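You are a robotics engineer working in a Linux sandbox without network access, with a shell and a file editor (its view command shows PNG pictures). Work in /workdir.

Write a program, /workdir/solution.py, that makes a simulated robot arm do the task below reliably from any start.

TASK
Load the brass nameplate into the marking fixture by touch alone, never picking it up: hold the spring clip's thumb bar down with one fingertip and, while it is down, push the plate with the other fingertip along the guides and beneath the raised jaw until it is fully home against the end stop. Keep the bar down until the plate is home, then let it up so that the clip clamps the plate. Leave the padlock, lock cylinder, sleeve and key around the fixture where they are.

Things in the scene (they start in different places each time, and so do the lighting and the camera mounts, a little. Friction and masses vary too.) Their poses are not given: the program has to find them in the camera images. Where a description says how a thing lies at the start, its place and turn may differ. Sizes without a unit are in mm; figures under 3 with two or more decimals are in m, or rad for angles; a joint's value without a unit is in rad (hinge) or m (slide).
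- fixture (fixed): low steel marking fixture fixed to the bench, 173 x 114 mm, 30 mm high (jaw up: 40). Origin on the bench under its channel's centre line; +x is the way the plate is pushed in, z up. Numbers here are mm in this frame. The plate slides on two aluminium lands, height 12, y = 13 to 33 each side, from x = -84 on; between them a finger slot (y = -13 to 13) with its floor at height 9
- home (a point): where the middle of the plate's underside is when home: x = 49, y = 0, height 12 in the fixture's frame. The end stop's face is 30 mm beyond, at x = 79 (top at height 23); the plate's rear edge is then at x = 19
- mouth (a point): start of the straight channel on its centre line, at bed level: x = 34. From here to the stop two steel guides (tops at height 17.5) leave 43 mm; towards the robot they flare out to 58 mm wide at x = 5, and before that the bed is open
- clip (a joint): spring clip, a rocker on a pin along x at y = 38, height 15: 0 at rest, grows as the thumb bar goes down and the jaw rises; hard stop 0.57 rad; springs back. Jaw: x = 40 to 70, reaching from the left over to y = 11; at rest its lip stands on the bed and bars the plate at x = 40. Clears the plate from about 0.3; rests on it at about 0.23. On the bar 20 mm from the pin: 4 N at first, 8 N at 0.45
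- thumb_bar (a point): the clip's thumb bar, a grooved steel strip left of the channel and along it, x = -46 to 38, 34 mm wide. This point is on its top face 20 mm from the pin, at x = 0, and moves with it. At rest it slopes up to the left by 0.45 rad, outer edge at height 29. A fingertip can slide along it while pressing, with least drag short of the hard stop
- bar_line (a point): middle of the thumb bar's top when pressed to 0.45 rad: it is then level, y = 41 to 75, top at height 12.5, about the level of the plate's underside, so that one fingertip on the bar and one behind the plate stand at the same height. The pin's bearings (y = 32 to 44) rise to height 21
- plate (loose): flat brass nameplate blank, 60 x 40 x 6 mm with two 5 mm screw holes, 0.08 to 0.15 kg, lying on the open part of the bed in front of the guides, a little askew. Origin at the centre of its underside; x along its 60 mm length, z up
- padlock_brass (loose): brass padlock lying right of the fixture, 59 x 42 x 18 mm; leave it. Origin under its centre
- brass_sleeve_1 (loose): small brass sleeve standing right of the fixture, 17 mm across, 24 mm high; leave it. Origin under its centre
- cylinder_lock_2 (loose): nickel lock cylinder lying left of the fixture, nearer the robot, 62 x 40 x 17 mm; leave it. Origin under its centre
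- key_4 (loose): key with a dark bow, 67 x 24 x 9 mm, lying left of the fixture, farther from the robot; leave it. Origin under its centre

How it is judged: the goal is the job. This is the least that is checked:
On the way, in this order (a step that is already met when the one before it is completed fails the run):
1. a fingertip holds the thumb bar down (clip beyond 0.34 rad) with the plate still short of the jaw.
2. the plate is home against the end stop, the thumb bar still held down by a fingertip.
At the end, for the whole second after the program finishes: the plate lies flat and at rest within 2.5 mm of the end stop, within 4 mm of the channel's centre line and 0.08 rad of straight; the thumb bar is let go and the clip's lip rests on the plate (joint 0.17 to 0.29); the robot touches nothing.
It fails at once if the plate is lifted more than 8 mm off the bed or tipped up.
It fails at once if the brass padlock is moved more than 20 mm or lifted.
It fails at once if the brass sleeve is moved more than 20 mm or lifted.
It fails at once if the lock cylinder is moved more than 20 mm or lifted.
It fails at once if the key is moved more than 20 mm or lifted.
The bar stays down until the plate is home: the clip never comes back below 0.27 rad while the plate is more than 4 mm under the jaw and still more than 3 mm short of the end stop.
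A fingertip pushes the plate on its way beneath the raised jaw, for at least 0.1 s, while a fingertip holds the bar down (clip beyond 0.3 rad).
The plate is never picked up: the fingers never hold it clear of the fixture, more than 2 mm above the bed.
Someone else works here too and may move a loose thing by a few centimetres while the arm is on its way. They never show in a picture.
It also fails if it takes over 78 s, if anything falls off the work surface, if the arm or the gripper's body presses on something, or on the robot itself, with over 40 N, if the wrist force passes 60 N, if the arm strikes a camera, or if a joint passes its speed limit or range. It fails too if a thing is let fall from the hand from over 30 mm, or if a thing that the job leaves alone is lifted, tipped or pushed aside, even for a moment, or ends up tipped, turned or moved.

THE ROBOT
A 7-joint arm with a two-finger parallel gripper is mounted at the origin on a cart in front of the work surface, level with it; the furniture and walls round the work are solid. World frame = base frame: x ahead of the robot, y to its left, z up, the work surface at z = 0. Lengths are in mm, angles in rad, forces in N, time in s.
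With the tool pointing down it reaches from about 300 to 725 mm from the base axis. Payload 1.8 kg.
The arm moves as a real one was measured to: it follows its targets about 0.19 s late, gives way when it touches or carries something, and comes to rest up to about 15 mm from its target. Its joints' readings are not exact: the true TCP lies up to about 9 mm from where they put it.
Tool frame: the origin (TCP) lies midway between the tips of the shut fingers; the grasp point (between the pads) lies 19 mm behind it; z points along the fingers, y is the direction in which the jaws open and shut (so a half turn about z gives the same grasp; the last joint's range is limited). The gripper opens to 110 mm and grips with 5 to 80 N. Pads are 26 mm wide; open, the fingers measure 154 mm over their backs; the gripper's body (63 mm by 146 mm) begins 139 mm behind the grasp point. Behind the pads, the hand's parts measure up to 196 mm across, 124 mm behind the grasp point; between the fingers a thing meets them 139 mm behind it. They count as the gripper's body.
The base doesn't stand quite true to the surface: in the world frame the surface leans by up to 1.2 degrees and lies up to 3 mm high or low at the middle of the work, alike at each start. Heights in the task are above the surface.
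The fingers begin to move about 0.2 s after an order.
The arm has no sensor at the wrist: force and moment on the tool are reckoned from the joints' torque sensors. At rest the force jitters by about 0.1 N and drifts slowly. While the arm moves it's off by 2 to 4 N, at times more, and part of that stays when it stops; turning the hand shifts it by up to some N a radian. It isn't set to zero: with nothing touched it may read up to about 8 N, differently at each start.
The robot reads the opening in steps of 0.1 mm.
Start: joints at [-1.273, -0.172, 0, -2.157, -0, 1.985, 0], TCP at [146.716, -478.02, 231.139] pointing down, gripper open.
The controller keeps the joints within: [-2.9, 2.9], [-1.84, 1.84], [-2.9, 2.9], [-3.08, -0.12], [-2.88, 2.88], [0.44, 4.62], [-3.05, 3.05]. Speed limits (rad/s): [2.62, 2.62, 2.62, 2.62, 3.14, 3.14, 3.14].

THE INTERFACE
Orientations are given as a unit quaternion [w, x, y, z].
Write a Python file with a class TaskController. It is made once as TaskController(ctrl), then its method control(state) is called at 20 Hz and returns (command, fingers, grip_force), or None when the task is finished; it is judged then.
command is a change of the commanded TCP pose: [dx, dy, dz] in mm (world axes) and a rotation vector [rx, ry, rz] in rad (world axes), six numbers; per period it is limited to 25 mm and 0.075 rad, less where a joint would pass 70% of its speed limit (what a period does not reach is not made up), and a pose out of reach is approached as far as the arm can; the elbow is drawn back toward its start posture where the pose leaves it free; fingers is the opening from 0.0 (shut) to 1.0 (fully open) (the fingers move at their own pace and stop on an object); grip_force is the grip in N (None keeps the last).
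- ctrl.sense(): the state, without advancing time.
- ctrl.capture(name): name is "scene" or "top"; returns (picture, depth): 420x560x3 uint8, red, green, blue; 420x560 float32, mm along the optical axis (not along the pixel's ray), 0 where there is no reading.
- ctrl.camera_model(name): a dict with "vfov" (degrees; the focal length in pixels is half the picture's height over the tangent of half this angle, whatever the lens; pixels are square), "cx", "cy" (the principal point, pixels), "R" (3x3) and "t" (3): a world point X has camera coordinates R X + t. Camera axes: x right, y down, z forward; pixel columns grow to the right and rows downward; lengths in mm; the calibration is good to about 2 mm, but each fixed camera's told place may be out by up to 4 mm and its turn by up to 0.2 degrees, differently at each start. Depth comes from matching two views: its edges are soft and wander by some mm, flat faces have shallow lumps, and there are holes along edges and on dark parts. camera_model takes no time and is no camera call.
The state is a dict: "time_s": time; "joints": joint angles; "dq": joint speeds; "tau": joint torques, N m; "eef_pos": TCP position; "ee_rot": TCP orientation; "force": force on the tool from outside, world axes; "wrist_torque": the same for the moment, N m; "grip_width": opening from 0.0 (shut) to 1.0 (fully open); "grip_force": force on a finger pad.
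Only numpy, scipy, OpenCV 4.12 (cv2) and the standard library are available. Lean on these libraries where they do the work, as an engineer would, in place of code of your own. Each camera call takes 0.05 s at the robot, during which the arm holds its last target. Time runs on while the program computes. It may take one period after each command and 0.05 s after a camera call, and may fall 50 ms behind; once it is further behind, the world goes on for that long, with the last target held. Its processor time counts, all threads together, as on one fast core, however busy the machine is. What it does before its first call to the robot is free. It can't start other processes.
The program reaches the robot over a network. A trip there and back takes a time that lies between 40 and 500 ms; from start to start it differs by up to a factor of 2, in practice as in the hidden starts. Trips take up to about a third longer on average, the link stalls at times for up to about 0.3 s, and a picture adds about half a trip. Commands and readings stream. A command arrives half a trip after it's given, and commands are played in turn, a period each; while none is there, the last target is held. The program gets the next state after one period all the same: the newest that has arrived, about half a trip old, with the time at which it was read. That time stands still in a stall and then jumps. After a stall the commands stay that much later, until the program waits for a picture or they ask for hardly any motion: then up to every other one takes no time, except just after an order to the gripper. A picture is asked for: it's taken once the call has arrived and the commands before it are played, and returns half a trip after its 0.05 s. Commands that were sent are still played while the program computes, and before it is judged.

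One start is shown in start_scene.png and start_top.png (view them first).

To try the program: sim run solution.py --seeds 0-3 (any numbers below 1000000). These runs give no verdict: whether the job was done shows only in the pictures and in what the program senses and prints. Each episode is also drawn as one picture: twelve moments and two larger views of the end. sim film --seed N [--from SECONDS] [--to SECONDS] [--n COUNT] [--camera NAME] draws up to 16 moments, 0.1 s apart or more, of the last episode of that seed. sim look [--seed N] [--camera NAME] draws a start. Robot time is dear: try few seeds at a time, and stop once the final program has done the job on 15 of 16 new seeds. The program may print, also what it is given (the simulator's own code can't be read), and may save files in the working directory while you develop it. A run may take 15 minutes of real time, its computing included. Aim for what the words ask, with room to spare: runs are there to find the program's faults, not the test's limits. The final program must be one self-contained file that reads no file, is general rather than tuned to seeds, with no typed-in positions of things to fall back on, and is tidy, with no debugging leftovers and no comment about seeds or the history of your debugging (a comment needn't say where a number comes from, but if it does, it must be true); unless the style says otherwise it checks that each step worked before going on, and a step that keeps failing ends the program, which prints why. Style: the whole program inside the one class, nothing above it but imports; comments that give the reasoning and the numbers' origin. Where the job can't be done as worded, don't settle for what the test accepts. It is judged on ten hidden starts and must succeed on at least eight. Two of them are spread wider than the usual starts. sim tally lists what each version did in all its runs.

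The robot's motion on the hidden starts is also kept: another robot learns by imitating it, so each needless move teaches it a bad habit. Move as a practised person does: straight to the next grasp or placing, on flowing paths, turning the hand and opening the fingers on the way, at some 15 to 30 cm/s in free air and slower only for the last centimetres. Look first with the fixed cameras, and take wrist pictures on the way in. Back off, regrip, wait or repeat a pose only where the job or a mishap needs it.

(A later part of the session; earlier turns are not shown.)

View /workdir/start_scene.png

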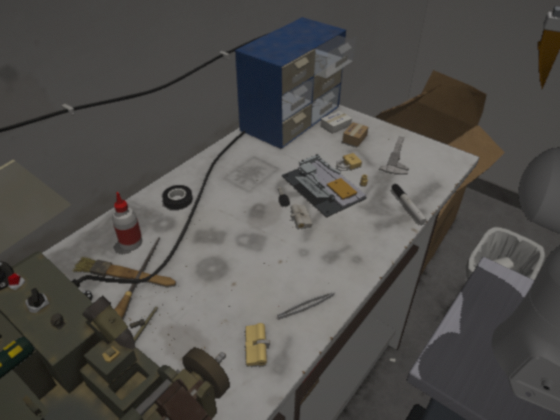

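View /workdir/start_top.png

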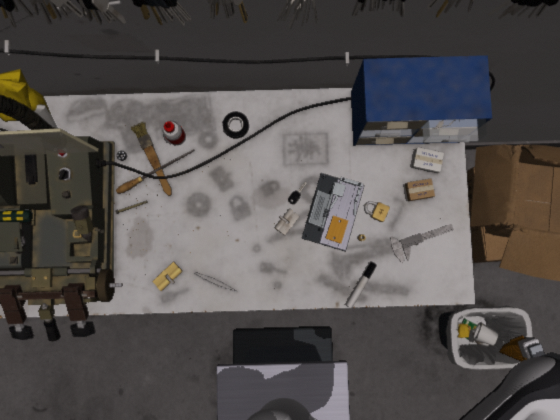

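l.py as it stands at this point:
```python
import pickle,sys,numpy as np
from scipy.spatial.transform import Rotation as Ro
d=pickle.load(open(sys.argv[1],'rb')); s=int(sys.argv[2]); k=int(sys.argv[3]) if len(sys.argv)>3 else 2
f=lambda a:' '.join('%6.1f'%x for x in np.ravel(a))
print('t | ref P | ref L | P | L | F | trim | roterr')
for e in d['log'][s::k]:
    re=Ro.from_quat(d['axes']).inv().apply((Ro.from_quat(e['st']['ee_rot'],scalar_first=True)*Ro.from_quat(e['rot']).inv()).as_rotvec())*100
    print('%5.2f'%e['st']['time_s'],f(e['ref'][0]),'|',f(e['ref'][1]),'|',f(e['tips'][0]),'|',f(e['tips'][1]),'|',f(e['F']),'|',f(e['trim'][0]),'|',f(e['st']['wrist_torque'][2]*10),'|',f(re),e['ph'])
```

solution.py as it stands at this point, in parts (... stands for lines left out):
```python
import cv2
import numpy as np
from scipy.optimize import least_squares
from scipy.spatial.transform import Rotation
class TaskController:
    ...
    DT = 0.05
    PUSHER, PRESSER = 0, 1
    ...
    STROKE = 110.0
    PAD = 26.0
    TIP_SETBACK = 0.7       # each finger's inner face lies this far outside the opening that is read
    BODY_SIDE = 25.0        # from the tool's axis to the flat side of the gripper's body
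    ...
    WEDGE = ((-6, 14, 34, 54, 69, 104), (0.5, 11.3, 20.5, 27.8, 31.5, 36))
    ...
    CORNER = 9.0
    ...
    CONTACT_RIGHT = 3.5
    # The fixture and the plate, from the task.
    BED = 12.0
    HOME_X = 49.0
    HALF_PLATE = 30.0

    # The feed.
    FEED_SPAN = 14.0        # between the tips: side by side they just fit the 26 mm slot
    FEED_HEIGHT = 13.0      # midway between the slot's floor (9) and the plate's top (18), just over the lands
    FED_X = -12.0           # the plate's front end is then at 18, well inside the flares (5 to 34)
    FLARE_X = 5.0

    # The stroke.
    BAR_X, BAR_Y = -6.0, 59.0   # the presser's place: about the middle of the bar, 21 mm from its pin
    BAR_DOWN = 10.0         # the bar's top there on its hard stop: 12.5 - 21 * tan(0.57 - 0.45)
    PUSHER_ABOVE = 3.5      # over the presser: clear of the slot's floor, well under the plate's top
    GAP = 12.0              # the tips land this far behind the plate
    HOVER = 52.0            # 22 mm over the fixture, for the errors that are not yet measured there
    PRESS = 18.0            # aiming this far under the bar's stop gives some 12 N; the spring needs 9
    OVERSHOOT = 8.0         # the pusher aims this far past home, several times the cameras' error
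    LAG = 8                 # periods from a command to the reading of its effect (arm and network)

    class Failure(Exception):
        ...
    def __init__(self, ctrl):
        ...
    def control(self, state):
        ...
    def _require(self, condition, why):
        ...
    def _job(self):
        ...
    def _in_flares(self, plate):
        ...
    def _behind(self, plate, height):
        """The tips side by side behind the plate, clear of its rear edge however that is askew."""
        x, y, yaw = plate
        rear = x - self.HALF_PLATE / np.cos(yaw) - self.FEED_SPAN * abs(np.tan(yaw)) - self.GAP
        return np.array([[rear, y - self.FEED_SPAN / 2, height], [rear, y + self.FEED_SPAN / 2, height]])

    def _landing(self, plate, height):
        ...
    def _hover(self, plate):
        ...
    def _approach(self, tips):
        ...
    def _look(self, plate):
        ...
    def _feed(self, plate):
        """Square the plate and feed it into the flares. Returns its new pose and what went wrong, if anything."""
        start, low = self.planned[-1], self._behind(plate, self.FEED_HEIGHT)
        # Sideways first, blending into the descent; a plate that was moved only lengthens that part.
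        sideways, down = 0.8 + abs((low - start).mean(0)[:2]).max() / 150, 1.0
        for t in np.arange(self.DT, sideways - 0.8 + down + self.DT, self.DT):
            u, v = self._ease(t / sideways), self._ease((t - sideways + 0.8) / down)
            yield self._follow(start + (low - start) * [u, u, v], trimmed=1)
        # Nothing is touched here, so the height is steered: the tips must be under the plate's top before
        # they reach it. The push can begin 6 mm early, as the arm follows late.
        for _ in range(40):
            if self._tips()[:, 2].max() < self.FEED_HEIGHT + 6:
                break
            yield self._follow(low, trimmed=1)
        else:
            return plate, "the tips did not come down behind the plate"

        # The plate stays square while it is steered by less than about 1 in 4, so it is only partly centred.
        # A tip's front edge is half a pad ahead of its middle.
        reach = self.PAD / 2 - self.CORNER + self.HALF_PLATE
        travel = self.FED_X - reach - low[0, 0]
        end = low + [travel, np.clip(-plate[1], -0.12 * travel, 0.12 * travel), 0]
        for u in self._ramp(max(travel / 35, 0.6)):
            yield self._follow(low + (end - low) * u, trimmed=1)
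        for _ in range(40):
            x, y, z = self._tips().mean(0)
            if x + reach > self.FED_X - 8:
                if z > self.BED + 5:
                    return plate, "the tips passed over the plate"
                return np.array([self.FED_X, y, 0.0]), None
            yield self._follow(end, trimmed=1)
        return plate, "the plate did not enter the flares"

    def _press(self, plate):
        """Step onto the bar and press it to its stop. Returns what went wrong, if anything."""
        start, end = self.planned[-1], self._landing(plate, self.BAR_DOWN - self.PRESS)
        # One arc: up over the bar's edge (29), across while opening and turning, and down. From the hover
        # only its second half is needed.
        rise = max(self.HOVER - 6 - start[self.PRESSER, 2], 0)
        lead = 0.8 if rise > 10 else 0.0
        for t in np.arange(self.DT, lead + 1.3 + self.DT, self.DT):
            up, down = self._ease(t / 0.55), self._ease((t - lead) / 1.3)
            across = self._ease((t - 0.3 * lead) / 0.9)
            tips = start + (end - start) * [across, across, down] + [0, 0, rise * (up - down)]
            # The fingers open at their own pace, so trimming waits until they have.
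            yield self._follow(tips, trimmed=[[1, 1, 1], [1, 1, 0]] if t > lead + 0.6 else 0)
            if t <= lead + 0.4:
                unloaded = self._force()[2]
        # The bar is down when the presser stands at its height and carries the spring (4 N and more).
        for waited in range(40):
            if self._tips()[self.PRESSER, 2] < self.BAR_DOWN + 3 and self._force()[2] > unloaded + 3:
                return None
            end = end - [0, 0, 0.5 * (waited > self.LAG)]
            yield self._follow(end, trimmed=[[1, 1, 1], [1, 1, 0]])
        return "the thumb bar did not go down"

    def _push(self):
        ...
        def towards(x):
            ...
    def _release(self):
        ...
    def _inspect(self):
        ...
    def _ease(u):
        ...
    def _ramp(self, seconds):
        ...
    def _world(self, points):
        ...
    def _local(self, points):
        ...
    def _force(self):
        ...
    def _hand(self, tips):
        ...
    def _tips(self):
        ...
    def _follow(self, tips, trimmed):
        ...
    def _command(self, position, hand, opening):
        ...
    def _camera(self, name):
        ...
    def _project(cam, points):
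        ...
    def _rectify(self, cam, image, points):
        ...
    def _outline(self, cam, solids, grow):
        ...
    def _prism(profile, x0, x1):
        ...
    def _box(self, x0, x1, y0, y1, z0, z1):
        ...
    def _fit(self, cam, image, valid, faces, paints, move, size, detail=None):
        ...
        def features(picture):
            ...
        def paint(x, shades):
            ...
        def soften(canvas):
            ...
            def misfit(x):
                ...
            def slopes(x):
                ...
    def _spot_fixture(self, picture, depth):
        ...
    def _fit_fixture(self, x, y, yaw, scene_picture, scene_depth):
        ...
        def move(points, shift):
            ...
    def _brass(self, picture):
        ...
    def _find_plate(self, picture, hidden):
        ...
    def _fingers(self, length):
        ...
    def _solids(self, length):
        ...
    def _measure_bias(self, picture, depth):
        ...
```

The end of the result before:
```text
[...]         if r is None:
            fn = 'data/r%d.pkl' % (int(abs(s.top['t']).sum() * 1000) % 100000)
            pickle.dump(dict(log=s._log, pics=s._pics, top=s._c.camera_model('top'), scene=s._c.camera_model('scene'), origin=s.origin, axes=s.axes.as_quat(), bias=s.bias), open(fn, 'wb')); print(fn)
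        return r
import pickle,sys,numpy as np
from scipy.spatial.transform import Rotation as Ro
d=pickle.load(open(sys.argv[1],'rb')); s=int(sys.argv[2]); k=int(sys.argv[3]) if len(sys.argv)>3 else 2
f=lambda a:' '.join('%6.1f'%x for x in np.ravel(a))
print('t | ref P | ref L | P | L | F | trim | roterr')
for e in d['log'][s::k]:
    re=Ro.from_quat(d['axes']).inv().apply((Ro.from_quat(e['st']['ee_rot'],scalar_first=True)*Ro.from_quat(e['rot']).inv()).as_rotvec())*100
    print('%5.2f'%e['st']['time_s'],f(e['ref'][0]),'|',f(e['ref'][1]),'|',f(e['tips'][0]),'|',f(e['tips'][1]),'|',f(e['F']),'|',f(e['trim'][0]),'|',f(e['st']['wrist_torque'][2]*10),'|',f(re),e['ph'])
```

```bash
cd /workdir && sed -n 262,405p solution.py; ls -t data | head -5; cat o.txt
```

```text
                            return None if presser_height < self.BAR_DOWN + 5 else "the thumb bar came up"
                        x += 0.5
                    yield towards(x)
            # Jammed: ease off. A plate that is under the jaw (x = 40) gets another push with the bar
            # still down; one that is short of it needs a look first.
            blocked = self._tips()[self.PUSHER, 0]
            first, x = x, blocked - 4
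            for u in self._ramp(0.6):
                yield towards(first + (x - first) * u)
            if blocked + 2 * self.HALF_PLATE < 36:
                break
        return "the plate jammed on its way"

    def _release(self):
        """One curve back and up: the pusher leaves the plate before it rises, so it cannot drag it up."""
        start = self.planned[-1]
        # Dropping the trim too keeps the hand from springing forward when it comes free.
        back = (self._tips() - start - self.trim - [[8, 0, 0], [0, 0, 0]]) * [1, 0, 0]
        for t in np.arange(self.DT, 1.9, self.DT):
            # To about 140 mm up, where the fingers no longer hide the plate from the scene camera.
            rise = 150 * self._ease((t - 0.2) / 1.45)
            yield self._follow(start + back * self._ease(t / 0.5) + [0, 0, rise], trimmed=0)

    def _inspect(self):
        """Where the plate lies after a stroke, with the jaw over part of it."""
        picture = self.ctrl.capture("scene")[0]
        self.state = self.ctrl.sense()
        jaw = self._world(np.vstack(self._box(40, 70, 11, 41, 16, 32)))
        hidden = self._outline(self.scene, [jaw], 1) | self._outline(self.scene, self._solids(115), 3)
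        return self._find_plate(picture, hidden)

    # ------------------------------------------------------------------ moving the hand

    @staticmethod
    def _ease(u):
        """0 to 1 with a gentle start and end; the peak rate is 1.5 times the mean."""
        u = np.clip(u, 0, 1)
        return u * u * (3 - 2 * u)

    def _ramp(self, seconds):
        return self._ease(np.linspace(0, 1, int(seconds / self.DT) + 1)[1:])

    def _world(self, points):
        return self.axes.apply(points) + self.origin

    def _local(self, points):
        return self.axes.apply(points - self.origin, inverse=True)

    def _force(self):
        return self.axes.apply(self.state["force"], inverse=True)

    def _hand(self, tips):
        """TCP position, orientation and opening that put the fingertips' front corners at the tips."""
        pusher, presser = self._world(tips)
        span = np.linalg.norm(pusher - presser)
        y = (pusher - presser) / span
        x = np.cross(self.axes.apply([0, 0, 1]), y)
        x /= np.linalg.norm(x)
        # Leaning forward, the tips touch with their front corners only. While the pusher stands across
        # the slot, 0.26 rad lifts its rear corner 6 mm, clear of the land; later, less will do.
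        lean = np.interp(tips[self.PRESSER, 0] - tips[self.PUSHER, 0], [-20, 60], [0.14, 0.26])
        hand = Rotation.from_matrix(np.c_[x, y, np.cross(x, y)]) * Rotation.from_euler("y", -lean)
        position = (pusher + presser) / 2 - hand.apply([self.CORNER, 0, 0]) - self.bias
        return position, hand, span - 2 * self.TIP_SETBACK

    def _tips(self):
        """Where the tips are by the latest reading."""
        state = self.state
        hand = Rotation.from_quat(state["ee_rot"], scalar_first=True)
        half = state["grip_width"] * self.STROKE / 2 + self.TIP_SETBACK
        corners = hand.apply([[self.CORNER, half, 0], [self.CORNER, -half, 0]])
        return self._local(corners + state["eef_pos"] + self.bias)

    def _follow(self, tips, trimmed):
        """The command towards the tips, trimming the drift that the joints' friction causes.

        trimmed marks the coordinates to trim. Where the presser's height is not, because the arm's give
        is what presses the bar, the pusher's height counts from the presser's.
        """
        trimmed = np.broadcast_to(trimmed, (2, 3))
        if self.fresh:
            error = self.planned[max(len(self.planned) - self.LAG, 0)] - self._tips()
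            if not trimmed[self.PRESSER, 2]:
                error[:, 2] -= error[self.PRESSER, 2]
            # With 0.4 s of lag, a gain of 1.5 /s leaves some 55 degrees of phase margin.
            self.trim = np.clip(self.trim + 1.5 * self.DT * error * trimmed, -20, 20)
        self.planned.append(tips)
        return self._command(*self._hand(tips + self.trim))

    def _command(self, position, hand, opening):
        change = np.r_[position - self.target[0], (hand * self.target[1].inv()).as_rotvec()]
        self.target = position, hand
        return change, float(np.clip(opening / self.STROKE, 0, 1)), 40.0

    # ------------------------------------------------------------------ camera geometry

    def _camera(self, name):
        cam = dict(self.ctrl.camera_model(name))
        cam["f"] = 210 / np.tan(np.radians(cam["vfov"]) / 2)
        cam["eye"] = -cam["R"].T @ cam["t"]
        v, u = np.mgrid[:420, :560]
        # Each pixel's ray in world axes, scaled so that eye + depth * ray is the point seen.
        cam["rays"] = np.dstack([(u - cam["cx"]) / cam["f"], (v - cam["cy"]) / cam["f"],
                                 np.ones(u.shape)]) @ cam["R"]
        return cam

    @staticmethod
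    def _project(cam, points):
        p = points @ cam["R"].T + cam["t"]
        return p[..., :2] / p[..., 2:] * cam["f"] + [cam["cx"], cam["cy"]]

    def _rectify(self, cam, image, points):
        """The image sampled at a grid of world points."""
        uv = self._project(cam, points).astype(np.float32)
        return cv2.remap(image.astype(np.float32), uv, None, cv2.INTER_LINEAR)

    def _outline(self, cam, solids, grow):
        """Mask of the pixels that convex solids (arrays of corners) cover, grown by some pixels."""
        mask = np.zeros((420, 560), np.uint8)
        for corners in solids:
            hull = cv2.convexHull(np.round(self._project(cam, corners) * 16).astype(np.int32))
            cv2.fillConvexPoly(mask, hull, 1, cv2.LINE_8, 4)
        return cv2.dilate(mask, np.ones((2 * grow + 1,) * 2)) > 0

    @staticmethod
    def _prism(profile, x0, x1):
        """Faces, wound outwards, of an anticlockwise (y, z) profile drawn out along x."""
        rear, front = (np.c_[np.full(len(profile), x), profile] for x in (x0, x1))
        sides = [np.array([rear[i - 1], rear[i], front[i], front[i - 1]]) for i in range(len(rear))]
        return [front, rear[::-1]] + sides

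    def _box(self, x0, x1, y0, y1, z0, z1):
        return self._prism([(y0, z0), (y1, z0), (y1, z1), (y0, z1)], x0, x1)

    def _fit(self, cam, image, valid, faces, paints, move, size, detail=None):
        """Fit a flat-shaded model to the valid pixels; returns its shift and the variance explained.

        faces are world polygons, the farthest first; move(points, x) shifts them by `size` numbers,
        each about a millimetre. Faces with the same number in paints share a shade; the shades and the
        background's are solved for too, so lighting does not matter. With `detail`, only features finer
        than that many pixels are compared, so that broad shadows do not pull at the model.
        """
        shown = [np.cross(f[1] - f[0], f[2] - f[1]) @ (cam["eye"] - f[0]) > 0 for f in faces]
        faces = [f for f, show in zip(faces, shown) if show]
r46710.pkl
r44737.pkl
r48531.pkl
r72101.pkl
r68356.pkl
seed 204: ran (19.59 s, 0.57 s of it while the program computed)
  peaks (forces smoothed over 0.04 s; joint_speed as a share of its limit): {'wrist_N': 20.08, 'joint_speed': 0.31}
  printed:
    0.00 plate [-45.    -2.    -0.03]
    4.97 bias [-3.09 -0.59 -2.08] fixture [515.67  33.02  -4.3 ] -0.19
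    4.97 plate [-46.    -3.    -0.03]
    10.09 plate [-3.  0.  0.]
    The plate is at x = -3, y = 0 mm, not home: the tips passed over the plate
    11.53 bias [-4.56  0.02  0.46] fixture [515.67  33.02  -4.3 ] -0.19
    11.53 plate [-3.  0.  0.]
    18.22 plate [49.    0.   -0.07]
    The plate is home under the clip, seen at x = 49, y = 0 mm.
    data/r44737.pkl
seed 203: ran (18.02 s, 0.56 s of it while the program computed)
  peaks (forces smoothed over 0.04 s; joint_speed as a share of its limit): {'wrist_N': 16.95, 'joint_speed': 0.3}
  printed:
    0.00 plate [-42.   3.   0.]
    4.80 bias [ 4.37 -2.81 -0.46] fixture [492.44   4.29  -1.54] -0.18
    4.80 plate [-42.   2.   0.]
    9.62 plate [ 2. -1.  0.]
    The plate is at x = 2, y = -1 mm, not home: the tips passed over the plate
    11.00 bias [ 2.81 -2.83 -2.26] fixture [492.44   4.29  -1.54] -0.18
    11.00 plate [ 2.   -1.    0.07]
    16.64 plate [49.  0.  0.]
    The plate is home under the clip, seen at x = 49, y = 0 mm.
    data/r46710.pkl
seed 203 drawn, picture: /workdir/pics/film_84_203.png
seed 204 drawn, picture: /workdir/pics/film_84_204.png
2 run
```

```bash
cd /workdir && python3 l.py data/r44737.pkl 90 2 | head -45 | cut -c1-190; python3 l.py data/r46710.pkl 88 2 | head -42 | cut -c1-190
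```

```text
t | ref P | ref L | P | L | F | trim | roterr
 6.11  -87.5   -9.0   13.0 |  -87.5    5.0   13.0 |  -88.8   -8.7   21.4 |  -88.3    5.2   21.4 |   -0.4   -0.6   -0.8 |    6.3   -0.8   -4.5 |    0.2 |    0.3    1.0   -7.5 _feed
 6.22  -86.6   -9.0   13.0 |  -86.6    5.0   13.0 |  -88.2   -8.3   15.9 |  -88.1    5.8   16.0 |    1.3    0.3   -1.7 |    6.5   -0.9   -4.6 |    0.5 |    0.5    1.1   -5.2 _feed
 6.30  -84.2   -8.8   13.0 |  -84.2    5.2   13.0 |  -88.1   -8.2   12.9 |  -88.0    5.8   12.9 |    1.0    0.6   -1.0 |    6.6   -1.1   -4.5 |    0.4 |    0.6    1.3   -4.2 _feed
 6.39  -80.5   -8.7   13.0 |  -80.5    5.3   13.0 |  -87.9   -8.4   10.9 |  -88.0    5.8   11.0 |    0.2    0.8   -1.2 |    6.6   -1.2   -4.3 |   -0.5 |    0.7    1.4   -3.3 _feed
 6.50  -75.9   -8.4   13.0 |  -75.9    5.6   13.0 |  -87.4   -8.4   10.1 |  -87.6    5.7   10.2 |    0.5    1.3   -1.9 |    6.6   -1.2   -3.8 |   -0.5 |    0.7    1.4   -2.5 _feed
 6.62  -70.8   -8.2   13.0 |  -70.8    5.8   13.0 |  -86.0   -8.4   10.4 |  -86.2    5.7   10.5 |    0.5    1.1   -2.0 |    6.5   -1.3   -3.4 |   -0.4 |    0.7    1.3   -1.8 _feed
 6.71  -65.4   -7.9   13.0 |  -65.4    6.1   13.0 |  -83.8   -8.3   11.0 |  -84.1    5.8   11.0 |    0.2    1.0   -1.4 |    6.5   -1.4   -3.1 |   -0.3 |    0.7    1.0   -1.4 _feed
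 6.81  -60.1   -7.7   13.0 |  -60.1    6.3   13.0 |  -82.0   -8.2   10.7 |  -82.2    6.0   10.8 |   -3.9    0.3   -0.7 |    6.6   -1.5   -2.8 |   -0.0 |    0.8    0.9   -1.1 _feed
 6.90  -55.2   -7.4   13.0 |  -55.2    6.6   13.0 |  -82.1   -8.2    9.8 |  -82.3    6.0    9.9 |   -6.2   -0.6    2.2 |    7.3   -1.5   -2.3 |    0.3 |    0.7    1.2   -0.8 _feed
 7.00  -51.0   -7.2   13.0 |  -51.0    6.8   13.0 |  -81.5   -8.2   10.5 |  -81.7    5.9   10.5 |   -6.5   -1.7   -0.6 |    8.7   -1.6   -1.9 |    1.4 |    0.6    1.6   -0.5 _feed
 7.12  -47.9   -7.1   13.0 |  -47.9    6.9   13.0 |  -81.0   -8.3   10.2 |  -81.3    5.8   10.2 |   -8.6   -1.1    1.7 |   10.9   -1.5   -1.5 |    1.1 |    0.5    2.5   -0.3 _feed
 7.21  -46.2   -7.0   13.0 |  -46.2    7.0   13.0 |  -80.7   -8.3   10.2 |  -80.9    5.7   10.2 |   -9.9   -0.5    1.8 |   13.8   -1.4   -1.1 |    0.6 |    0.4    3.3   -0.1 _feed
 7.30  -46.0   -7.0   13.0 |  -46.0    7.0   13.0 |  -80.2   -8.5   10.3 |  -80.4    5.6   10.3 |  -11.3   -1.2    1.9 |   17.4   -1.3   -0.7 |    1.2 |    0.2    4.3    0.0 _feed
 7.40  -46.0   -7.0   13.0 |  -46.0    7.0   13.0 |  -79.8   -8.6   10.2 |  -80.0    5.5   10.2 |  -12.3   -1.3    2.8 |   20.0   -1.1   -0.3 |    1.7 |    0.0    5.3    1.5 _feed
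 7.52  -46.0   -7.0   13.0 |  -46.0    7.0   13.0 |  -79.3   -8.7   10.2 |  -79.6    5.3   10.1 |  -14.1   -1.4    2.8 |   20.0   -0.9    0.1 |    1.5 |   -0.2    6.5    1.5 _feed
 7.61  -46.0   -7.0   13.0 |  -46.0    7.0   13.0 |  -79.1   -8.7   10.2 |  -79.3    5.2   10.1 |  -15.1   -1.8    3.1 |   20.0   -0.6    0.6 |    2.1 |   -0.5    7.4    1.4 _feed
 7.69  -46.0   -7.0   13.0 |  -46.0    7.0   13.0 |  -78.8   -8.8   10.2 |  -79.0    5.1   10.1 |  -16.2   -1.3    3.3 |   20.0   -0.3    1.0 |    1.5 |   -0.7    8.1    1.4 _feed
 7.82  -46.0   -7.0   13.0 |  -46.0    7.0   13.0 |  -65.7   -7.9   14.3 |  -65.8    6.1   14.2 |   -1.8    0.3   -1.8 |   20.0   -0.2    1.0 |   -0.7 |   -0.4    6.1    0.9 _feed
 7.91  -46.8   -7.0   13.0 |  -46.6    7.0   13.0 |  -46.0   -6.8   18.2 |  -46.0    7.1   18.3 |    1.7    0.2   -1.5 |   20.0   -0.1    0.8 |    0.0 |    0.4    2.7    1.7 _release
 8.01  -52.1   -7.0   13.0 |  -50.3    7.0   13.0 |  -35.4   -7.1   19.6 |  -35.3    6.8   19.7 |    0.7   -0.2   -2.0 |   20.0   -0.1    0.8 |    0.1 |    0.8    1.2   11.8 _release
 8.11  -60.0   -7.0   13.5 |  -56.0    7.0   13.5 |  -32.8   -7.3   18.6 |  -32.7    6.6   18.7 |   -2.6   -0.8    2.4 |   20.0   -0.1    0.8 |    0.7 |    0.8    0.7   27.1 _release
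 8.22  -68.0   -7.0   17.5 |  -61.7    7.0   17.5 |  -33.2   -7.0   18.0 |  -33.1    6.9   18.1 |   -1.4   -1.3    1.0 |   20.0   -0.1    0.8 |    1.8 |    0.7    0.4   41.5 _release
 8.30  -73.2   -7.0   24.8 |  -65.5    7.0   24.8 |  -33.3   -7.5   18.0 |  -33.0    6.6   18.0 |   -1.2    0.2    1.6 |   20.0   -0.1    0.8 |    1.1 |    0.4    0.3   49.0 _release
 8.40  -74.0   -7.0   35.0 |  -66.0    7.0   35.0 |  -34.5   -7.0   17.7 |  -33.3    6.9   17.7 |   -1.0    1.4    1.3 |   20.0   -0.1    0.8 |   -0.2 |   -0.0    0.6   43.5 _release
 8.51  -74.0   -7.0   47.4 |  -66.0    7.0   47.4 |  -37.4   -6.6   15.8 |  -34.5    7.3   15.7 |    0.0   -0.9    0.9 |   20.0   -0.1    0.8 |    1.6 |   -0.2    1.3   31.0 _release
 8.60  -74.0   -7.0   61.4 |  -66.0    7.0   61.4 |  -40.9   -7.1   14.5 |  -36.2    6.9   14.4 |    1.1   -1.1   -2.1 |   20.0   -0.1    0.8 |    1.4 |   -0.3    1.7   19.7 _release
 8.72  -74.0   -7.0   76.4 |  -66.0    7.0   76.4 |  -45.6   -9.4   17.2 |  -39.2    4.8   17.0 |   -0.2   -0.2   -3.1 |   20.0   -0.1    0.8 |   -0.2 |   -0.5    2.0    9.4 _release
 8.82  -74.0   -7.0   91.9 |  -66.0    7.0   91.9 |  -45.0  -10.4   24.6 |  -37.8    3.9   24.4 |    0.4    0.1   -2.3 |   20.0   -0.1    0.8 |   -0.2 |   -0.6    1.1    5.4 _release
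 8.91  -74.0   -7.0  107.2 |  -66.0    7.0  107.2 |  -42.7  -10.1   34.8 |  -35.2    4.2   34.7 |    0.7    0.1   -2.4 |   20.0   -0.1    0.8 |   -0.4 |   -0.7    0.0    3.8 _release
 9.02  -74.0   -7.0  121.8 |  -66.0    7.0  121.8 |  -43.1   -9.7   49.5 |  -35.6    4.5   49.4 |    0.2   -0.6   -1.9 |   20.0   -0.1    0.8 |    0.5 |   -0.7   -0.5    2.9 _release
 9.12  -74.0   -7.0  135.1 |  -66.0    7.0  135.1 |  -45.0   -9.5   64.6 |  -37.4    4.7   64.5 |    0.7   -1.2   -3.1 |   20.0   -0.1    0.8 |    1.4 |   -0.7   -0.6    2.6 _release
 9.22  -74.0   -7.0  146.4 |  -66.0    7.0  146.4 |  -46.3   -9.3   80.7 |  -38.6    4.9   80.7 |    0.7   -0.5   -2.5 |   20.0   -0.1    0.8 |    0.7 |   -0.6   -0.6    2.4 _release
 9.31  -74.0   -7.0  155.2 |  -66.0    7.0  155.2 |  -46.7   -9.0   95.8 |  -39.0    5.1   95.8 |    0.7   -0.3   -1.6 |   20.0   -0.1    0.8 |    0.5 |   -0.5   -0.7    2.2 _release
 9.39  -74.0   -7.0  161.0 |  -66.0    7.0  161.0 |  -46.8   -8.8  109.0 |  -39.1    5.4  109.0 |    0.9   -0.5   -2.8 |   20.0   -0.1    0.8 |    0.6 |   -0.3   -0.8    2.1 _release
 9.48  -74.0   -7.0  163.0 |  -66.0    7.0  163.0 |  -46.9   -8.5  122.5 |  -39.2    5.7  122.5 |    1.3    0.3   -2.0 |   20.0   -0.1    0.8 |    0.1 |   -0.2   -0.9    2.0 _release
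 9.62  -74.0   -7.0  163.0 |  -66.0    7.0  163.0 |  -46.9   -8.0  139.3 |  -39.2    6.1  139.4 |    1.7    0.3   -2.1 |   20.0   -0.1    0.8 |    0.2 |   -0.0   -1.1    1.9 _release
 9.71  -74.0   -7.0  163.0 |  -66.0    7.0  163.0 |  -46.9   -7.7  148.3 |  -39.1    6.4  148.4 |    0.3   -0.1   -1.0 |   20.0   -0.1    0.8 |    0.1 |    0.1   -1.2    1.9 _release
10.13  -74.0   -7.0  163.0 |  -66.0    7.0  163.0 |  -46.6   -7.3  159.4 |  -38.9    6.9  159.5 |   -0.1   -1.3   -2.8 |   20.0   -0.1    0.8 |    1.0 |    0.3   -1.8    2.2 _approach
10.26  -74.0   -7.0  163.0 |  -66.0    7.0  163.0 |  -46.7   -7.2  159.3 |  -39.0    6.9  159.5 |   -0.2   -1.2   -3.0 |   20.0   -0.1    0.8 |    1.1 |    0.5   -2.5    3.3 _approach
10.32  -74.0   -7.0  163.0 |  -66.0    7.0  163.0 |  -46.7   -7.2  159.3 |  -39.0    6.9  159.5 |   -0.3   -1.3   -2.9 |   20.0   -0.1    0.8 |    1.2 |    0.8   -3.6    4.8 _approach
10.32  -74.0   -7.0  163.0 |  -66.0    7.0  163.0 |  -46.7   -7.2  159.3 |  -39.0    6.9  159.5 |   -0.3   -1.3   -2.9 |   20.0   -0.1    0.8 |    1.2 |    1.2   -4.8    6.6 _approach
10.56  -74.0   -7.0  163.0 |  -66.0    7.0  163.0 |  -53.4  -15.5  157.7 |  -34.5   18.5  157.9 |    0.5   -0.9   -1.7 |   20.0   -0.1    0.8 |    1.1 |    1.3   -5.6    7.8 _approach
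10.64  -74.0   -7.0  163.0 |  -66.0    7.0  163.0 |  -60.2  -24.5  155.6 |  -30.0   29.9  155.7 |    1.0    0.1   -0.2 |   20.0   -0.1    0.8 |    0.3 |    1.5   -6.2    9.2 _approach
10.75  -74.0   -7.0  163.0 |  -66.0    7.0  163.0 |  -62.8  -25.5  152.7 |  -30.0   33.3  152.4 |    1.6   -0.2    0.5 |   20.0   -0.1    0.8 |    0.6 |    1.5   -6.2   10.0 _approach
t | ref P | ref L | P | L | F | trim | roterr
 6.01  -83.0   -4.1   13.0 |  -83.0    9.9   13.0 |  -84.3   -3.2   15.9 |  -84.2   10.8   16.0 |   -0.7    3.4    2.5 |    6.0   -1.4   -5.0 |    2.1 |    0.4    1.0   -5.9 _feed
 6.11  -80.4   -4.3   13.0 |  -80.4    9.7   13.0 |  -84.5   -3.4   12.2 |  -84.6   10.8   12.3 |   -0.5    2.2    2.7 |    6.0   -1.5   -4.9 |    1.2 |    0.5    1.2   -4.3 _feed
 6.21  -76.5   -4.6   13.0 |  -76.5    9.4   13.0 |  -85.0   -3.6   10.3 |  -85.3   10.6   10.4 |   -0.1    1.8    2.2 |    6.2   -1.5   -4.6 |    0.6 |    0.6    1.5   -3.1 _feed
 6.30  -71.7   -5.0   13.0 |  -71.7    9.0   13.0 |  -84.9   -3.6    9.8 |  -85.2   10.5    9.9 |   -1.5    3.1    2.6 |    6.3   -1.6   -4.1 |    2.1 |    0.6    1.5   -2.1 _feed
 6.38  -66.4   -5.4   13.0 |  -66.4    8.6   13.0 |  -84.6   -3.6    9.9 |  -85.0   10.5   10.0 |   -1.7    2.8    3.0 |    6.5   -1.7   -3.6 |    1.5 |    0.7    1.5   -1.4 _feed
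 6.49  -61.0   -5.8   13.0 |  -61.0    8.2   13.0 |  -84.2   -3.6    9.8 |  -84.6   10.5    9.9 |   -3.3    2.6    3.2 |    7.0   -1.8   -3.1 |    1.5 |    0.6    1.5   -0.7 _feed
 6.60  -55.9   -6.2   13.0 |  -55.9    7.8   13.0 |  -83.6   -3.6    9.4 |  -84.0   10.5    9.5 |   -7.0    2.7    6.7 |    7.9   -1.9   -2.6 |    2.4 |    0.7    1.5   -0.2 _feed
 6.71  -51.4   -6.6   13.0 |  -51.4    7.4   13.0 |  -83.3   -3.7    9.5 |  -83.7   10.4    9.6 |   -8.2    2.7    6.0 |    9.5   -2.1   -2.1 |    2.3 |    0.7    1.8    0.2 _feed
 6.78  -48.1   -6.8   13.0 |  -48.1    7.2   13.0 |  -83.1   -3.8    9.6 |  -83.5   10.3    9.7 |   -9.4    3.6    5.4 |   11.8   -2.3   -1.6 |    2.6 |    0.7    2.2    0.6 _feed
 6.90  -46.3   -7.0   13.0 |  -46.3    7.0   13.0 |  -82.7   -3.9    9.5 |  -83.1   10.2    9.6 |  -11.9    3.9    5.8 |   14.8   -2.6   -1.1 |    3.1 |    0.7    3.3    0.9 _feed
 7.01  -46.0   -7.0   13.0 |  -46.0    7.0   13.0 |  -82.3   -4.1    9.6 |  -82.6   10.0    9.6 |  -14.1    4.4    5.7 |   18.6   -2.9   -0.6 |    3.8 |    0.7    4.5    1.1 _feed
 7.11  -46.0   -7.0   13.0 |  -46.0    7.0   13.0 |  -81.9   -4.2    9.5 |  -82.3    9.8    9.6 |  -15.5    4.7    6.3 |   20.0   -3.2   -0.0 |    3.6 |    0.7    5.7    2.4 _feed
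 7.19  -46.0   -7.0   13.0 |  -46.0    7.0   13.0 |  -80.6   -5.4    9.8 |  -80.9    8.6    9.8 |  -14.9    3.9    8.1 |   20.0   -3.5    0.5 |    2.6 |    0.6    6.4    2.3 _feed
 7.30  -46.0   -7.0   13.0 |  -46.0    7.0   13.0 |  -64.8   -6.7   13.8 |  -65.1    7.3   13.8 |   -2.2    2.0    0.7 |   20.0   -3.6    0.5 |    1.0 |    0.7    4.3    2.0 _feed
 7.40  -46.8   -7.0   13.0 |  -46.5    7.0   13.0 |  -45.1   -7.7   17.9 |  -45.3    6.3   18.0 |   -1.5    3.6    2.2 |   20.0   -3.6    0.3 |    3.6 |    1.2    1.7    2.8 _release
 7.48  -51.9   -7.0   13.0 |  -50.2    7.0   13.0 |  -35.4   -8.6   18.9 |  -35.5    5.3   19.0 |   -0.6    1.4    1.2 |   20.0   -3.6    0.3 |    2.2 |    1.5    0.6   12.6 _release
 7.60  -59.5   -7.0   13.5 |  -55.6    7.0   13.5 |  -30.9   -9.3   17.5 |  -31.0    4.6   17.7 |   -3.4    2.3    3.6 |   20.0   -3.6    0.3 |    3.5 |    1.5    0.1   27.5 _release
 7.70  -67.2   -7.0   17.5 |  -61.1    7.0   17.5 |  -31.3   -9.1   16.3 |  -31.4    4.8   16.4 |   -3.0    2.6    2.4 |   20.0   -3.6    0.3 |    3.5 |    1.4   -0.1   41.7 _release
 7.80  -72.3   -7.0   24.8 |  -64.7    7.0   24.8 |  -31.8   -9.3   15.7 |  -31.6    4.7   15.8 |   -2.5    3.6    2.2 |   20.0   -3.6    0.3 |    2.9 |    1.0   -0.2   48.8 _release
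 7.87  -73.1   -7.0   35.0 |  -65.3    7.0   35.0 |  -32.0  -10.0   15.7 |  -31.4    3.9   15.7 |   -2.2    3.3    2.9 |   20.0   -3.6    0.3 |    2.8 |    0.4   -0.0   46.4 _release
 8.01  -73.1   -7.0   47.4 |  -65.3    7.0   47.4 |  -35.3  -10.3   14.4 |  -32.6    3.5   14.3 |    0.0    2.3    1.0 |   20.0   -3.6    0.3 |    1.2 |   -0.2    0.9   31.5 _release
 8.10  -73.1   -7.0   61.4 |  -65.3    7.0   61.4 |  -39.2  -11.2   13.3 |  -34.8    2.8   13.1 |    0.6    0.7    0.6 |   20.0   -3.6    0.3 |    0.1 |   -0.3    1.5   20.2 _release
 8.20  -73.1   -7.0   76.4 |  -65.3    7.0   76.4 |  -43.8  -13.1   15.3 |  -37.8    1.1   15.0 |   -2.0    2.8   -0.3 |   20.0   -3.6    0.3 |    3.9 |   -0.4    2.0   10.6 _release
 8.30  -73.1   -7.0   91.9 |  -65.3    7.0   91.9 |  -43.9  -14.5   21.6 |  -36.9   -0.2   21.3 |   -2.2    2.5    1.1 |   20.0   -3.6    0.3 |    3.9 |   -0.5    1.2    5.7 _release
 8.40  -73.1   -7.0  107.2 |  -65.3    7.0  107.2 |  -42.1  -14.5   32.0 |  -34.8   -0.2   31.8 |   -1.1    3.0    0.4 |   20.0   -3.6    0.3 |    3.6 |   -0.7    0.2    3.6 _release
 8.50  -73.1   -7.0  121.8 |  -65.3    7.0  121.8 |  -42.7  -14.1   45.0 |  -35.3    0.0   44.8 |   -0.8    3.7    0.9 |   20.0   -3.6    0.3 |    3.6 |   -0.8   -0.2    2.7 _release
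 8.61  -73.1   -7.0  135.1 |  -65.3    7.0  135.1 |  -44.5  -13.7   60.7 |  -37.0    0.4   60.5 |   -0.8    2.0    0.6 |   20.0   -3.6    0.3 |    2.3 |   -0.8   -0.4    2.3 _release
 8.69  -73.1   -7.0  146.4 |  -65.3    7.0  146.4 |  -45.5  -13.5   73.2 |  -38.0    0.6   73.0 |   -1.7    2.1   -0.1 |   20.0   -3.6    0.3 |    2.8 |   -0.8   -0.5    2.1 _release
 8.80  -73.1   -7.0  155.2 |  -65.3    7.0  155.2 |  -46.2  -13.2   89.9 |  -38.6    0.9   89.8 |   -2.7    2.6   -0.2 |   20.0   -3.6    0.3 |    4.2 |   -0.7   -0.5    2.0 _release
 8.88  -73.1   -7.0  161.0 |  -65.3    7.0  161.0 |  -46.3  -12.9  102.9 |  -38.7    1.1  102.8 |   -2.6    2.9    0.2 |   20.0   -3.6    0.3 |    4.3 |   -0.5   -0.6    1.9 _release
 9.01  -73.1   -7.0  163.0 |  -65.3    7.0  163.0 |  -46.2  -12.5  121.4 |  -38.6    1.6  121.3 |   -2.3    1.4   -0.5 |   20.0   -3.6    0.3 |    2.7 |   -0.3   -0.7    1.7 _release
 9.11  -73.1   -7.0  163.0 |  -65.3    7.0  163.0 |  -46.1  -12.1  134.5 |  -38.5    2.0  134.4 |   -1.3    2.7    1.0 |   20.0   -3.6    0.3 |    3.4 |   -0.2   -0.9    1.7 _release
 9.20  -73.1   -7.0  163.0 |  -65.3    7.0  163.0 |  -46.0  -11.8  144.5 |  -38.4    2.3  144.5 |   -2.1    2.7    0.1 |   20.0   -3.6    0.3 |    3.6 |   -0.1   -1.0    1.6 _release
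 9.67  -73.1   -7.0  163.0 |  -65.3    7.0  163.0 |  -45.7  -11.0  158.8 |  -38.1    3.1  158.8 |   -1.5    2.1    1.2 |   20.0   -3.6    0.3 |    2.8 |    0.3   -1.7    1.6 _approach
 9.77  -73.1   -7.0  163.0 |  -65.3    7.0  163.0 |  -45.8  -11.0  158.8 |  -38.2    3.1  158.9 |   -1.5    2.0    1.2 |   20.0   -3.6    0.3 |    2.7 |    0.5   -2.3    2.0 _approach
 9.88  -73.1   -7.0  163.0 |  -65.3    7.0  163.0 |  -45.8  -10.9  158.8 |  -38.2    3.1  158.8 |   -1.4    1.9    0.8 |   20.0   -3.6    0.3 |    2.5 |    0.9   -3.2    2.5 _approach
 9.97  -73.1   -7.0  163.0 |  -65.3    7.0  163.0 |  -45.8  -10.8  158.8 |  -38.2    3.2  158.9 |   -1.4    1.8    0.9 |   20.0   -3.6    0.3 |    2.7 |    1.2   -4.3    3.1 _approach
10.07  -73.1   -7.0  163.0 |  -65.3    7.0  163.0 |  -49.0  -14.8  158.2 |  -35.9    9.4  158.3 |   -1.5    0.8    2.5 |   20.0   -3.6    0.3 |    2.2 |    1.6   -5.2    3.5 _approach
10.16  -73.1   -7.0  163.0 |  -65.3    7.0  163.0 |  -58.0  -25.0  154.7 |  -30.6   25.2  154.4 |   -2.1    0.5    2.5 |   20.0   -3.6    0.3 |    2.2 |    1.7   -5.2    3.8 _approach
10.27  -73.1   -7.0  163.0 |  -65.3    7.0  163.0 |  -59.1  -22.4  144.1 |  -27.6   34.7  143.2 |   -2.3    1.1    3.2 |   20.0   -3.6    0.3 |    2.6 |    1.5   -4.8    3.8 _approach
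10.37  -73.1   -7.0  163.0 |  -65.3    7.0  163.0 |  -55.0  -15.5  127.9 |  -23.0   42.1  126.4 |   -1.8    2.5    3.3 |   20.0   -3.6    0.3 |    3.1 |    1.2   -4.3    3.5 _approach
Traceback (most recent call last):
  File "/workdir/l.py", line 8, in <module>
    print('%5.2f'%e['st']['time_s'],f(e['ref'][0]),'|',f(e['ref'][1]),'|',f(e['tips'][0]),'|',f(e['tips'][1]),'|',f(e['F']),'|',f(e['trim'][0]),'|',f(e['st']['wrist_torque'][2]*10),'|',f(re),e['ph'])
    ~~~~~^^^^^^^^^^^^^^^^^^^^^^^^^^^^^^^^^^^^^^^^^^^^^^^^^^^^^^^^^^^^^^^^^^^^^^^^^^^^^^^^^^^^^^^^^^^^^^^^^^^^^^^^^^^^^^^^^^^^^^^^^^^^^^^^^^^^^^^^^^^^^^^^^^^^^^^^^^^^^^^^^^^^^^^^^^^^^^^^^^^^^^^^^^^^^^
BrokenPipeError: [Errno 32] Broken pipe
Traceback (most recent call last):
  File "/workdir/l.py", line 8, in <module>
    print('%5.2f'%e['st']['time_s'],f(e['ref'][0]),'|',f(e['ref'][1]),'|',f(e['tips'][0]),'|',f(e['tips'][1]),'|',f(e['F']),'|',f(e['trim'][0]),'|',f(e['st']['wrist_torque'][2]*10),'|',f(re),e['ph'])
    ~~~~~^^^^^^^^^^^^^^^^^^^^^^^^^^^^^^^^^^^^^^^^^^^^^^^^^^^^^^^^^^^^^^^^^^^^^^^^^^^^^^^^^^^^^^^^^^^^^^^^^^^^^^^^^^^^^^^^^^^^^^^^^^^^^^^^^^^^^^^^^^^^^^^^^^^^^^^^^^^^^^^^^^^^^^^^^^^^^^^^^^^^^^^^^^^^^^
BrokenPipeError: [Errno 32] Broken pipe
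```

```bash
cd /workdir && python3 - <<'E'
s=open('solution.py').read()
a=s.index('        start, low = self.planned[-1], self._behind(plate, self.FEED_HEIGHT)')
b=s.index('    def _press(self')
s=s[:a]+'''        start, low = self.planned[-1], self._behind(plate, self.FEED_HEIGHT)
        # Sideways first, blending into the descent; a plate that was moved only lengthens that part.
        # The height is not trimmed on the way: the arm's lag would be taken for an error, and the tips
        # would sink below the bed and catch on its rear end.
        sideways, down = 0.8 + abs((low - start).mean(0)[:2]).max() / 150, 1.0
        for t in np.arange(self.DT, sideways - 0.8 + down + self.DT, self.DT):
            u, v = self._ease(t / sideways), self._ease((t - sideways + 0.8) / down)
            yield self._follow(start + (low - start) * [u, u, v], trimmed=[1, 1, 0])
        # The tips must be under the plate's top before they reach it. As the arm follows late, the push
        # can begin while they still read a little above it.
        for waited in range(50):
            if self._tips()[:, 2].max() < self.BED + 8:
                break
            yield self._follow(low, trimmed=[1, 1, waited > self.LAG])
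        else:
            return plate, "the tips did not come down behind the plate"

        # The plate stays square while it is steered by less than about 1 in 4, so it is only partly centred.
        travel = self.FED_X - self.HALF_PLATE - low[0, 0]
        end = low + [travel, np.clip(-plate[1], -0.12 * travel, 0.12 * travel), 0]
        for step, u in enumerate(self._ramp(max(travel / 35, 0.6))):
            yield self._follow(low + (end - low) * u, trimmed=[0, 1, step > self.LAG / 2])
        for waited in range(40):
            x, y, z = self._tips().mean(0)
            if x + self.HALF_PLATE > self.FED_X - 10:
                if z > self.BED + 6:
                    return plate, "the tips passed over the plate"
                return np.array([self.FED_X - 3, y, 0.0]), None
            yield self._follow(end, trimmed=[waited > self.LAG, 1, 1])
        return plate, "the plate did not enter the flares"

'''+s[b:]
s=s.replace('''    FEED_HEIGHT = 13.0      # midway between the slot's floor (9) and the plate's top (18), just over the lands
''','''    FEED_HEIGHT = 14.5      # about midway between the lands (12) and the plate's top (18)
''')
s=s.replace("abs(np.tan(yaw)) - self.GAP","abs(np.tan(yaw)) - self.GAP")
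s=s.replace("GAP = 12.0 ","GAP = 10.0 ")
s=s.replace('''        back = (self._tips() - start - self.trim - [[8, 0, 0], [0, 0, 0]]) * [1, 0, 0]
''','''        # A presser on the bar stays where it is; one beside the pusher backs off with it.
        beside = start[self.PRESSER, 1] < self.BAR_Y / 2
        back = (self._tips() - start - self.trim - [[8], [8 * beside]]) * [1, 0, 0]
''')
s=s.replace('''            if not trimmed[self.PRESSER, 2]:
''','''            if not trimmed[self.PRESSER, 2]:
''')
open('solution.py','w').write(s)
E
cat solution.py wrap.txt > dev.py; sim run dev.py --seeds 203,204 | tee o.txt
```

```text
seed 203: ran (15.57 s, 0.57 s of it while the program computed)
  peaks (forces smoothed over 0.04 s; joint_speed as a share of its limit): {'wrist_N': 18.27, 'joint_speed': 0.33}
  printed:
    0.00 plate [-42.   3.   0.]
    4.86 bias [ 4.27 -2.73 -0.5 ] fixture [492.44   4.29  -1.54] -0.18
    4.86 plate [-42.   2.   0.]
    14.19 plate [49. -1.  0.]
    The plate is home under the clip, seen at x = 49, y = -1 mm.
    data/r46710.pkl
seed 204: ran (15.98 s, 0.53 s of it while the program computed)
  peaks (forces smoothed over 0.04 s; joint_speed as a share of its limit): {'wrist_N': 17.39, 'joint_speed': 0.33}
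  printed:
    0.00 plate [-45.    -2.    -0.03]
    4.92 bias [-3.04 -0.57 -1.86] fixture [515.67  33.02  -4.3 ] -0.19
    4.92 plate [-46.    -3.    -0.07]
    14.61 plate [50. -1.  0.]
    The plate is home under the clip, seen at x = 50, y = -1 mm.
    data/r44737.pkl
seed 203 drawn, picture: /workdir/pics/film_86_203.png
seed 204 drawn, picture: /workdir/pics/film_86_204.png
2 run
```

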